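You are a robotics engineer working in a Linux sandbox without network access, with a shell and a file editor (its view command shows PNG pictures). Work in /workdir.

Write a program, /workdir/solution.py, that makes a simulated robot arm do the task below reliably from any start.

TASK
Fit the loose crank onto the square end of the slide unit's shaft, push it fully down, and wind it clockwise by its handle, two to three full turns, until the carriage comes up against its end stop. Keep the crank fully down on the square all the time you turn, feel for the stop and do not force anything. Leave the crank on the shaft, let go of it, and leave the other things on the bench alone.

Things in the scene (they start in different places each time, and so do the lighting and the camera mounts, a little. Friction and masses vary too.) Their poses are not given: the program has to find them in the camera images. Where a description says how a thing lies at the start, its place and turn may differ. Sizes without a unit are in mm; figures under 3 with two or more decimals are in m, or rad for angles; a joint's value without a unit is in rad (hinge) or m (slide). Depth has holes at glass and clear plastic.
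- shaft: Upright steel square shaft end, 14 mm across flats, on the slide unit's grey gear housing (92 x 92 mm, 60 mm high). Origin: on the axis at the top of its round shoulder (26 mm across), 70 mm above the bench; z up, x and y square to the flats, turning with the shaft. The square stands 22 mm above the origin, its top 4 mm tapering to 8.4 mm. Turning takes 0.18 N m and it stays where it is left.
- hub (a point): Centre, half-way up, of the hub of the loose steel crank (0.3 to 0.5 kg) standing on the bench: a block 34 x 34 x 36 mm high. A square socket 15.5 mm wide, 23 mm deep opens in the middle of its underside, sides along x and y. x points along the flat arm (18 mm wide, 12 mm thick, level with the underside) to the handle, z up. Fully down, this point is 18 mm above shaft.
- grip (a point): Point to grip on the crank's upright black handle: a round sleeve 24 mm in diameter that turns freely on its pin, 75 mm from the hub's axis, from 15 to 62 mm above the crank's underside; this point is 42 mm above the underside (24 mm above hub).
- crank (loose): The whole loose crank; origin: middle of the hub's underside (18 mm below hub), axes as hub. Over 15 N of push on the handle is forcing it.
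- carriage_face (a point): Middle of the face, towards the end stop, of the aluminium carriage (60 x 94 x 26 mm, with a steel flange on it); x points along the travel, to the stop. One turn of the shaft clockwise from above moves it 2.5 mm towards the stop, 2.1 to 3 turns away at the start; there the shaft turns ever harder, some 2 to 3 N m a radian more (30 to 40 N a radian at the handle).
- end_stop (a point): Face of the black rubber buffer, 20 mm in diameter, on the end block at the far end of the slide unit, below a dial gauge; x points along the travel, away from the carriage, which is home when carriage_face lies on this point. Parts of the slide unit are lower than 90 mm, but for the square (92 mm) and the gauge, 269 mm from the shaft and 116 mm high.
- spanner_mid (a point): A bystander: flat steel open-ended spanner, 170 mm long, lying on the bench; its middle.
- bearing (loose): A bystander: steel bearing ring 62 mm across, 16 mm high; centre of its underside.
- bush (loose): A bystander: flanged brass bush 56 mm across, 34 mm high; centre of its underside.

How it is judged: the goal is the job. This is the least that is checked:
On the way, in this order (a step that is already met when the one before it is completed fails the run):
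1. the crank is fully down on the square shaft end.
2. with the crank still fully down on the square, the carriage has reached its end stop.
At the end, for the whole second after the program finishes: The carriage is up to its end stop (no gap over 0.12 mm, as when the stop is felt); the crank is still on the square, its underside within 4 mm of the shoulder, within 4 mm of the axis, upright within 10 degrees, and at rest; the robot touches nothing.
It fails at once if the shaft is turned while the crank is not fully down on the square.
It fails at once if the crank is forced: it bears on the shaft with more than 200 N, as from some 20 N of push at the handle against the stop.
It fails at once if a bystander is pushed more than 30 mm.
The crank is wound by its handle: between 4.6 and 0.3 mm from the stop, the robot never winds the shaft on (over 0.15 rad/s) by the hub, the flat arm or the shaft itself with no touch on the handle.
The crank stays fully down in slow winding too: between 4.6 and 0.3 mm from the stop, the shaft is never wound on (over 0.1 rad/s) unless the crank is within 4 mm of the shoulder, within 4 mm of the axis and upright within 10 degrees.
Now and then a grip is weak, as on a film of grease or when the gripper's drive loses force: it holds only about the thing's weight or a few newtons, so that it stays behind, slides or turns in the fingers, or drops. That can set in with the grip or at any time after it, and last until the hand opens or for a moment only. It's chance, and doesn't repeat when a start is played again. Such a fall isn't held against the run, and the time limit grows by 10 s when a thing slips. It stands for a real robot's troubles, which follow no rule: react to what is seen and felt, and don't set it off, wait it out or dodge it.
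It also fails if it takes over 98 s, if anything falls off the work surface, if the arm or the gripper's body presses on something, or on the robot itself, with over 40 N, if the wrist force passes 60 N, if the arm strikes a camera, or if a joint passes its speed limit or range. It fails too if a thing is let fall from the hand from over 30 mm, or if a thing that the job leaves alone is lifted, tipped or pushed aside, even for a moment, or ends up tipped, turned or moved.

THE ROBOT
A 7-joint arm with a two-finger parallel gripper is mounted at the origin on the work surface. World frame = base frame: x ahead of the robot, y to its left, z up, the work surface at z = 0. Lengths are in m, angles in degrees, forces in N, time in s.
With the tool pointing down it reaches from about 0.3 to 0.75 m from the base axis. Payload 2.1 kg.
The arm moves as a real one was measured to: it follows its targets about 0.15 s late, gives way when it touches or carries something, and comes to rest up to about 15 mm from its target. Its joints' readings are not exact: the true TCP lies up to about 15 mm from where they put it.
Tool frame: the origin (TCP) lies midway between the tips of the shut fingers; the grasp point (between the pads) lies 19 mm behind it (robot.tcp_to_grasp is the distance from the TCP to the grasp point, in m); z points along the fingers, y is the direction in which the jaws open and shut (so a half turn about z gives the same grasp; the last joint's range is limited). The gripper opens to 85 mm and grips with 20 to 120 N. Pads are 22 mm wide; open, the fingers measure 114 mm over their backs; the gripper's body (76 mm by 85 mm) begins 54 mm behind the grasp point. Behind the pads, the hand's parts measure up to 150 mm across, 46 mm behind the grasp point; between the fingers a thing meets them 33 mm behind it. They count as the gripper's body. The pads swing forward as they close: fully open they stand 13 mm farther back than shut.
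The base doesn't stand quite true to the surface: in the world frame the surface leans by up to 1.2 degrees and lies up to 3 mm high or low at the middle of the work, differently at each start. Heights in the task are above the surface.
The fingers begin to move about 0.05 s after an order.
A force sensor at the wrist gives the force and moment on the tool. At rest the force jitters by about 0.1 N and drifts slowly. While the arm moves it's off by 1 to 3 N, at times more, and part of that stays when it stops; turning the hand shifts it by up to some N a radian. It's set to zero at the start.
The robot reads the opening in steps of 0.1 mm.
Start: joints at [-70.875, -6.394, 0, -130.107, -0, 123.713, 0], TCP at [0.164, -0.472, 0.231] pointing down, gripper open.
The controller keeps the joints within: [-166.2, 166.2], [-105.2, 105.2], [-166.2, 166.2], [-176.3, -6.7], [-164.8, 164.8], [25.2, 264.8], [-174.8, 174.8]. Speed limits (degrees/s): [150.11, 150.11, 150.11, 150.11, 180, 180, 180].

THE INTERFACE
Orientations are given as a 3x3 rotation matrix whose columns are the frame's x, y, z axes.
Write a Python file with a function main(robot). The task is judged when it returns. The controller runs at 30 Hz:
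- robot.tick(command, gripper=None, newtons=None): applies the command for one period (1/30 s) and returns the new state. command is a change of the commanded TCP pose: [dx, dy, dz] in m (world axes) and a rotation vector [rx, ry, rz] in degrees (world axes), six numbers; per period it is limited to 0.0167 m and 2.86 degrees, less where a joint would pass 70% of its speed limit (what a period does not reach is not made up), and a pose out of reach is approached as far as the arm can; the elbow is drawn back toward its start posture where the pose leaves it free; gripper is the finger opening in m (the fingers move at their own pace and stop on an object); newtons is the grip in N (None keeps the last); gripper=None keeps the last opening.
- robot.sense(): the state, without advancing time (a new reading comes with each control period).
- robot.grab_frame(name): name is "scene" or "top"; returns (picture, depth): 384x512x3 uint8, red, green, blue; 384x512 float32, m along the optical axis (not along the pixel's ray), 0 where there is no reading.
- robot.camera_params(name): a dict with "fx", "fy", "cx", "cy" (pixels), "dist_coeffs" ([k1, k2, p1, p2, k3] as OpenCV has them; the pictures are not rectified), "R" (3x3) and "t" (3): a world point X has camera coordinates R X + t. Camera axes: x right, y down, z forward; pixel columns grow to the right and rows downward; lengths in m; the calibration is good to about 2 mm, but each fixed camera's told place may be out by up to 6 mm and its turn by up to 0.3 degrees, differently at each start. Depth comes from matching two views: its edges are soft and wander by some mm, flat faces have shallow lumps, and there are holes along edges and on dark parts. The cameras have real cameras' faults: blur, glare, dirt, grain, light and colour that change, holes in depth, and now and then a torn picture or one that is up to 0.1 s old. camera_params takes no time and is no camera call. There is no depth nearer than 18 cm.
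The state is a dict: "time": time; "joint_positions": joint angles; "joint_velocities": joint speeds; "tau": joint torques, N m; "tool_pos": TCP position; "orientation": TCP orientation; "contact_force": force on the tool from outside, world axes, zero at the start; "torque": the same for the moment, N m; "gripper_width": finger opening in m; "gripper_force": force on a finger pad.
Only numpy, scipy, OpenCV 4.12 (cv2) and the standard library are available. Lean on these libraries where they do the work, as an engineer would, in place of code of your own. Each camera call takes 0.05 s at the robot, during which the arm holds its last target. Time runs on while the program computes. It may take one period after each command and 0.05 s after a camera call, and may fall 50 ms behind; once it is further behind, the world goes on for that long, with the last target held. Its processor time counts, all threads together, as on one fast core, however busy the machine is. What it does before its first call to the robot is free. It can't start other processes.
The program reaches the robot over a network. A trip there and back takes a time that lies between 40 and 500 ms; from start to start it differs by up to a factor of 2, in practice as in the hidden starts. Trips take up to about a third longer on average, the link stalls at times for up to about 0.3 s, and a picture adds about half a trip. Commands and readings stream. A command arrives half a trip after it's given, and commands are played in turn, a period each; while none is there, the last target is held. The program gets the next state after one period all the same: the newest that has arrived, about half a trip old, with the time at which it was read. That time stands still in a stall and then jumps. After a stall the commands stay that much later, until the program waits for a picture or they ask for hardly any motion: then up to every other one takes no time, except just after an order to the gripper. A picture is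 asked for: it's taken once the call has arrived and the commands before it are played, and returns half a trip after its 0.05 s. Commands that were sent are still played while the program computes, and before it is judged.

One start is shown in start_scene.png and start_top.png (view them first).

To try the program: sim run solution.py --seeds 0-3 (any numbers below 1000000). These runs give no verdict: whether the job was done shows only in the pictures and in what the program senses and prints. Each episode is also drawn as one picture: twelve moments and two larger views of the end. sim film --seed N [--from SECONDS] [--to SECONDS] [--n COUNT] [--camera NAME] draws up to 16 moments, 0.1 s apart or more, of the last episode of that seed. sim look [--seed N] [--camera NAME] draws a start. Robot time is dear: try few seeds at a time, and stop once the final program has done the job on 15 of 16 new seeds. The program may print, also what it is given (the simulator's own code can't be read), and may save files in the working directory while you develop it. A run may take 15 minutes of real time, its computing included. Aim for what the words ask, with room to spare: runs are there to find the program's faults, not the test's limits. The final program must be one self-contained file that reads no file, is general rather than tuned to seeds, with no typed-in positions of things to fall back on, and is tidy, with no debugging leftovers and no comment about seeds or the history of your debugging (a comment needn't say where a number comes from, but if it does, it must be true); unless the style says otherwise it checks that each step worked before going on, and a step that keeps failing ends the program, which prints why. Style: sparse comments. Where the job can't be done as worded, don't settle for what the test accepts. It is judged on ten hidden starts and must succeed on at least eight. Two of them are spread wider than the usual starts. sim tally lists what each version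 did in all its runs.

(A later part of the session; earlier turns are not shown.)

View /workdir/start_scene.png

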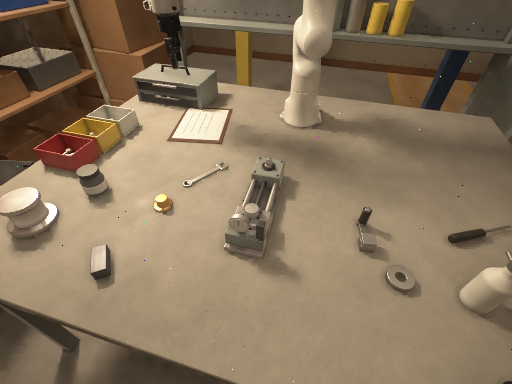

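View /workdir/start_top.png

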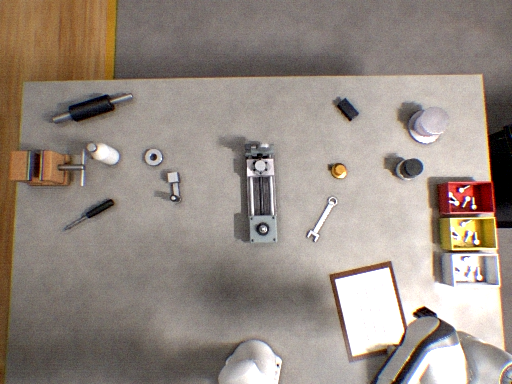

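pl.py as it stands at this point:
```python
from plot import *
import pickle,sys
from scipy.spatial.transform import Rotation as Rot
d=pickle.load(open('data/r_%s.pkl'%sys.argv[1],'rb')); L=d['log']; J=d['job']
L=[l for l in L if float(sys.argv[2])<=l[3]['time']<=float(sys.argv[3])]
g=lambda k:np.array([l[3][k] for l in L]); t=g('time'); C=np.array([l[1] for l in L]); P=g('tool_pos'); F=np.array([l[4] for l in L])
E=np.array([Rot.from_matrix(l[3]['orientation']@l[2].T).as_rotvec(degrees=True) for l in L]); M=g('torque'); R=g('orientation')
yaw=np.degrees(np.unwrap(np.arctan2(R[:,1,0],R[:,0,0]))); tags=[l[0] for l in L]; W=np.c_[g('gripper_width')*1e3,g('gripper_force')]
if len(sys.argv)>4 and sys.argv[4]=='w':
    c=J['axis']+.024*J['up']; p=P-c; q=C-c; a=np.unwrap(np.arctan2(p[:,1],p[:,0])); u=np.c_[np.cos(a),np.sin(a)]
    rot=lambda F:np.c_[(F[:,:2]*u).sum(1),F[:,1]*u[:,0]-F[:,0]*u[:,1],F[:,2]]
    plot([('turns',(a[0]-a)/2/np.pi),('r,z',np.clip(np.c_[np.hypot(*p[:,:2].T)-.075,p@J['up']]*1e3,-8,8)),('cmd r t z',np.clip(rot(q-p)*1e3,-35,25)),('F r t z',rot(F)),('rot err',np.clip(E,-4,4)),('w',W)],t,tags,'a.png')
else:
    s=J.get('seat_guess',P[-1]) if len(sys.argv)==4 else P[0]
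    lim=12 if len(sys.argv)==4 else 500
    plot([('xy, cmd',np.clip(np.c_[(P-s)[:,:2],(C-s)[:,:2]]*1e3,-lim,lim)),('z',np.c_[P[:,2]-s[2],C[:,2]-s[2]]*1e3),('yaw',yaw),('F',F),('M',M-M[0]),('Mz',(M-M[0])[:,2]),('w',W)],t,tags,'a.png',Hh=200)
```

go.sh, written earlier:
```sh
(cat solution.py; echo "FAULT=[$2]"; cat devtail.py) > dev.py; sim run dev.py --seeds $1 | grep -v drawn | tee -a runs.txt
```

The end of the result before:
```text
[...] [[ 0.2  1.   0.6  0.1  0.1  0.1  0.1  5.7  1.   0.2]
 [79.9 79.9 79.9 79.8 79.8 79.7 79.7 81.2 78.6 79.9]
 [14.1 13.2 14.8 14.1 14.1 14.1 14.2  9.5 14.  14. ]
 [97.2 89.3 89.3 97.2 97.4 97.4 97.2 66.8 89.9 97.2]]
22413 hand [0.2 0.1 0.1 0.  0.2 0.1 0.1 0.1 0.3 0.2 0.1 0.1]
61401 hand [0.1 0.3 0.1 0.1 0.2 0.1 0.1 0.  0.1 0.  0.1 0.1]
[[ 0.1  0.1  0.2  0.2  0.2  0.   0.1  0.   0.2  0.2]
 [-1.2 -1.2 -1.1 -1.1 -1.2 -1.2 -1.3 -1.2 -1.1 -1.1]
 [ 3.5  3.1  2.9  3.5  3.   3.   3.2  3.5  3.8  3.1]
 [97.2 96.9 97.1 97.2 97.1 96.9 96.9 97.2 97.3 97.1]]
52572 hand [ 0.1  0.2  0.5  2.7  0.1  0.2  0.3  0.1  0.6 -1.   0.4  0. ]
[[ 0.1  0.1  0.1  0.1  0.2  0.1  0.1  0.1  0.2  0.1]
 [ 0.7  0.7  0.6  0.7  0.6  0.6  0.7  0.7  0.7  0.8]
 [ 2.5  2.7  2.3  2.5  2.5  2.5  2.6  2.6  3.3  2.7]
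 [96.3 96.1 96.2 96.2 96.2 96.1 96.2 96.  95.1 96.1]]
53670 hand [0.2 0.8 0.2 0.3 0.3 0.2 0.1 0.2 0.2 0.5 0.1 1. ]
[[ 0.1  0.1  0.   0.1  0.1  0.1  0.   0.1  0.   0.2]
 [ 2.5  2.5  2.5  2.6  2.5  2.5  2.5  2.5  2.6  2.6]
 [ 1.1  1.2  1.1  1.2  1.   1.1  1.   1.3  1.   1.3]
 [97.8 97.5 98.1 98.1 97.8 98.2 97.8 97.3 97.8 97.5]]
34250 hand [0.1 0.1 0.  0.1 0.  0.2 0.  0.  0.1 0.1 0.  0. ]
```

```bash
cd /workdir; sim run solution.py --seeds 100-103 | tee final.txt; sim run solution.py --seeds 104-107 | tee -a final.txt
```

```text
seed 100: ran (66.36 s, 0.65 s of it while the program computed)
  peaks (forces smoothed over 0.04 s; joint_speed as a share of its limit): {'wrist_N': 11.07, 'joint_speed': 0.46}
  printed:
     24.6 s  the crank is on the square
     61.9 s  the stop is felt after 2.86 turns, with 5.9 N on the handle
     65.0 s  done: the carriage is at its stop and the crank is seen fully down on the shaft
seed 101: ran (56.38 s, 0.27 s of it while the program computed)
  peaks (forces smoothed over 0.04 s; joint_speed as a share of its limit): {'wrist_N': 9.39, 'joint_speed': 0.52}
  printed:
     23.7 s  the crank is on the square
     52.3 s  the stop is felt after 2.30 turns, with 5.9 N on the handle
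     55.0 s  done: the carriage is at its stop and the crank is seen fully down on the shaft
seed 102: ran (62.81 s, 0.2 s of it while the program computed)
  peaks (forces smoothed over 0.04 s; joint_speed as a share of its limit): {'wrist_N': 10.79, 'joint_speed': 0.43}
  printed:
     26.5 s  the crank is on the square
     58.7 s  the stop is felt after 2.58 turns, with 7.1 N on the handle
     61.4 s  done: the carriage is at its stop and the crank is seen fully down on the shaft
seed 103: ran (65.88 s, 0.2 s of it while the program computed)
  peaks (forces smoothed over 0.04 s; joint_speed as a share of its limit): {'wrist_N': 23.21, 'joint_speed': 0.47}
  printed:
     22.1 s  the crank is on the square
     61.5 s  the stop is felt after 2.99 turns, with 6.5 N on the handle
     64.3 s  done: the carriage is at its stop and the crank is seen fully down on the shaft
seed 100 drawn, picture: /workdir/pics/film_30_100.png
seed 101 drawn, picture: /workdir/pics/film_30_101.png
seed 102 drawn, picture: /workdir/pics/film_30_102.png
seed 103 drawn, picture: /workdir/pics/film_30_103.png
4 run
seed 104: ran (54.11 s, 0.18 s of it while the program computed)
  peaks (forces smoothed over 0.04 s; joint_speed as a share of its limit): {'wrist_N': 8.69, 'joint_speed': 0.44}
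  printed:
     22.5 s  the crank is on the square
     50.0 s  the stop is felt after 2.31 turns, with 7.0 N on the handle
     52.7 s  done: the carriage is at its stop and the crank is seen fully down on the shaft
seed 105: ran (55.22 s, 0.26 s of it while the program computed)
  peaks (forces smoothed over 0.04 s; joint_speed as a share of its limit): {'wrist_N': 9.09, 'joint_speed': 0.44}
  printed:
     20.2 s  the crank is on the square
     51.0 s  the stop is felt after 2.49 turns, with 7.8 N on the handle
     53.8 s  done: the carriage is at its stop and the crank is seen fully down on the shaft
seed 106: ran (82.61 s, 0.29 s of it while the program computed)
  peaks (forces smoothed over 0.04 s; joint_speed as a share of its limit): {'wrist_N': 29.71, 'joint_speed': 0.53}
  printed:
      9.9 s  the crank is not firmly held
     40.6 s  the crank is on the square
     78.2 s  the stop is felt after 2.85 turns, with 5.4 N on the handle
     81.2 s  done: the carriage is at its stop and the crank is seen fully down on the shaft
seed 107: ran (56.7 s, 0.22 s of it while the program computed)
  peaks (forces smoothed over 0.04 s; joint_speed as a share of its limit): {'wrist_N': 10.41, 'joint_speed': 0.46}
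  printed:
     21.3 s  the crank is on the square
     52.4 s  the stop is felt after 2.51 turns, with 7.8 N on the handle
     55.3 s  done: the carriage is at its stop and the crank is seen fully down on the shaft
seed 104 drawn, picture: /workdir/pics/film_34_104.png
seed 105 drawn, picture: /workdir/pics/film_34_105.png
seed 106 drawn, picture: /workdir/pics/film_34_106.png
seed 107 drawn, picture: /workdir/pics/film_34_107.png
4 run
```

```bash
cd /workdir; sim film --seed 106 --from 7 --to 30 --n 16; cat > pk.py <<'E'
import pickle,sys,numpy as np
for n in sys.argv[1:]:
    L=pickle.load(open(f'data/r_{n}.pkl','rb'))['log']; o={}
    for l in L:
        f=np.linalg.norm(l[4])
        if f>o.get(l[0],(0,))[0]: o[l[0]]=(round(f,1),round(l[3]['time'],1))
    print(n,{k:tuple(map(float,v)) for k,v in o.items() if v[0]>7})
E
sh go.sh 103,106 | tee o.txt; python3 pk.py $(grep saved o.txt | awk '{print $2}')
```

View /workdir/pics/part_2_106.png

```text
picture: /workdir/pics/part_2_106.png
seed 103: ran (65.45 s, 0.3 s of it while the program computed)
  peaks (forces smoothed over 0.04 s; joint_speed as a share of its limit): {'wrist_N': 22.45, 'joint_speed': 0.47}
  printed:
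      1.6 s  unit [ 0.442 -0.128 -0.009  0.206] 0.15 0.98
      1.6 s  crank [ 0.3967 -0.2208 -0.0075  5.8763] 0.11 0.96
      5.0 s  hand [-0.0096 -0.0024 -0.0057] 0.89
      8.8 s  grip 0.0328 100 [ 0.0013 -0.0005 -0.0022] [-1.3  0.8  2.8]
      9.6 s  weight 5.21 lift 6 98
     10.2 s  held [ -41.9 -115.4  -51.3] pitch -0.3 shift [ 0.1 -1.9] [0.96]
     14.7 s  held [-6.7 -0.4 37.9] pitch -0.3 shift [-0.6  4.9] [0.96]
     17.1 s  touch depth 2.4 err [-0.6  0.8 -0. ]
     17.6 s  pressed depth 3.7 F [-0.3 -0.6  3.5]
     17.6 s  urge -0.020
     19.8 s  drop at -11.0 resist [-0.034 -0.023  0.   ]
     20.9 s  seated [ 0.4 -0.6  1.5] F [-2.2  0.6  7.9]
     21.7 s  held [ 1.   0.8 -0. ] pitch -2.4 shift [-0.1  0.8] [0.98]
     21.7 s  the crank is on the square
     26.0 s  free [ 0.   1.  -0.3] turn -0.1 pitch -0.3 [0.99]
     30.1 s  handle 0.0229 49 [0.0003 0.0002 0.0005] [-0.3  0.2  1.7]
     60.5 s  felt at 2.98, drag 2.8
     61.2 s  the stop is felt after 2.98 turns, with 6.5 N on the handle
     64.0 s  free [ 0.6  0.6 -0. ] turn 5.4 pitch 0.3 [0.98]
     64.0 s  done: the carriage is at its stop and the crank is seen fully down on the shaft
    saved 27851
seed 106: ran (65.88 s, 0.34 s of it while the program computed)
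  peaks (forces smoothed over 0.04 s; joint_speed as a share of its limit): {'wrist_N': 11.91, 'joint_speed': 0.52}
  printed:
      1.8 s  unit [ 0.484  0.03   0.002 -0.023] 0.12 0.99
      1.8 s  crank [ 0.4698 -0.2528 -0.003   3.0411] 0.14 0.96
      5.5 s  hand [-0.0075 -0.0006  0.0003] 0.85
      8.6 s  grip 0.0325 101 [ 0.0006 -0.0018 -0.    ] [-1.5  0.9  2.3]
      9.5 s  weight 3.28 lift 24 99
     10.0 s  held [  -4.5 -289.3  -50. ] pitch 2.6 shift [-2.3 -3.1] [1.]
     14.7 s  held [-8.1 -4.1 33.8] pitch 0.6 shift [-0.3 -5. ] [0.99]
     17.2 s  touch depth 4.2 err [-0.6 -0.2 -0. ]
     17.7 s  pressed depth 4.6 F [-0.6  0.2  4.2]
     17.7 s  urge 0.004
     21.6 s  drop at 30.9 resist [-0.013  0.011  0.026]
     23.1 s  seated [-0.5  0.4 -1.2] F [-2.5 -0.1  9.4]
     24.0 s  held [-0.8 -0.3 -0.5] pitch 0.9 shift [ 0.6 -1.5] [0.98]
     24.0 s  the crank is on the square
     28.4 s  free [-0.6 -0.4 -0.1] turn 3.1 pitch 3.1 [0.99]
     32.6 s  handle 0.0231 48 [ 0.0013 -0.0001  0.0013] [-1.1 -0.4  3.8]
     60.4 s  felt at 2.84, drag 2.8
     61.4 s  the stop is felt after 2.85 turns, with 5.2 N on the handle
     64.4 s  free [-0.2 -0.2 -0.8] turn 2.9 pitch 0.4 [1.]
     64.4 s  done: the carriage is at its stop and the crank is seen fully down on the shaft
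    saved 15503
2 run
27851 {'pick.': (15.1, 9.1), 'reach_down.': (9.4, 8.1), 'push_home.push': (9.8, 20.6), 'see_held.push': (14.2, 21.7), 'let_go.letgo': (14.4, 21.8), 'wind.wind': (10.7, 60.8)}
15503 {'pick.': (29.0, 8.5), 'push_home.push': (10.1, 23.1), 'see_held.push': (13.9, 24.0), 'let_go.letgo': (13.9, 24.3), 'wind.wind': (12.1, 60.8)}
```

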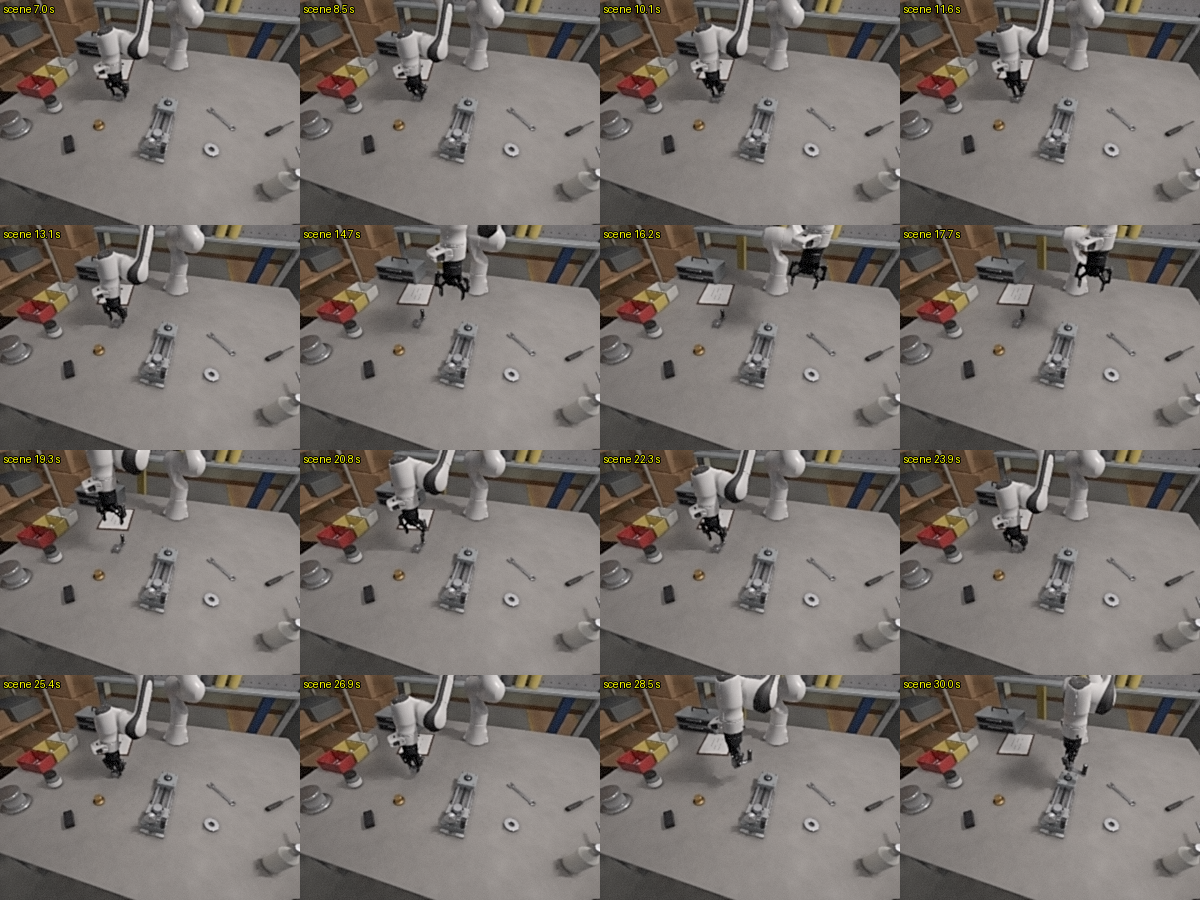

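```bash
cd /workdir; python3 pl.py 27851 5 13 x; cp a.png b.png; python3 pl.py 15503 7 11 x; sim film --seed 103 --from 6 --to 12 --n 8
```

View /workdir/b.png

View /workdir/a.png

View /workdir/pics/part_3_103.png

```text
picture: /workdir/pics/part_3_103.png
```

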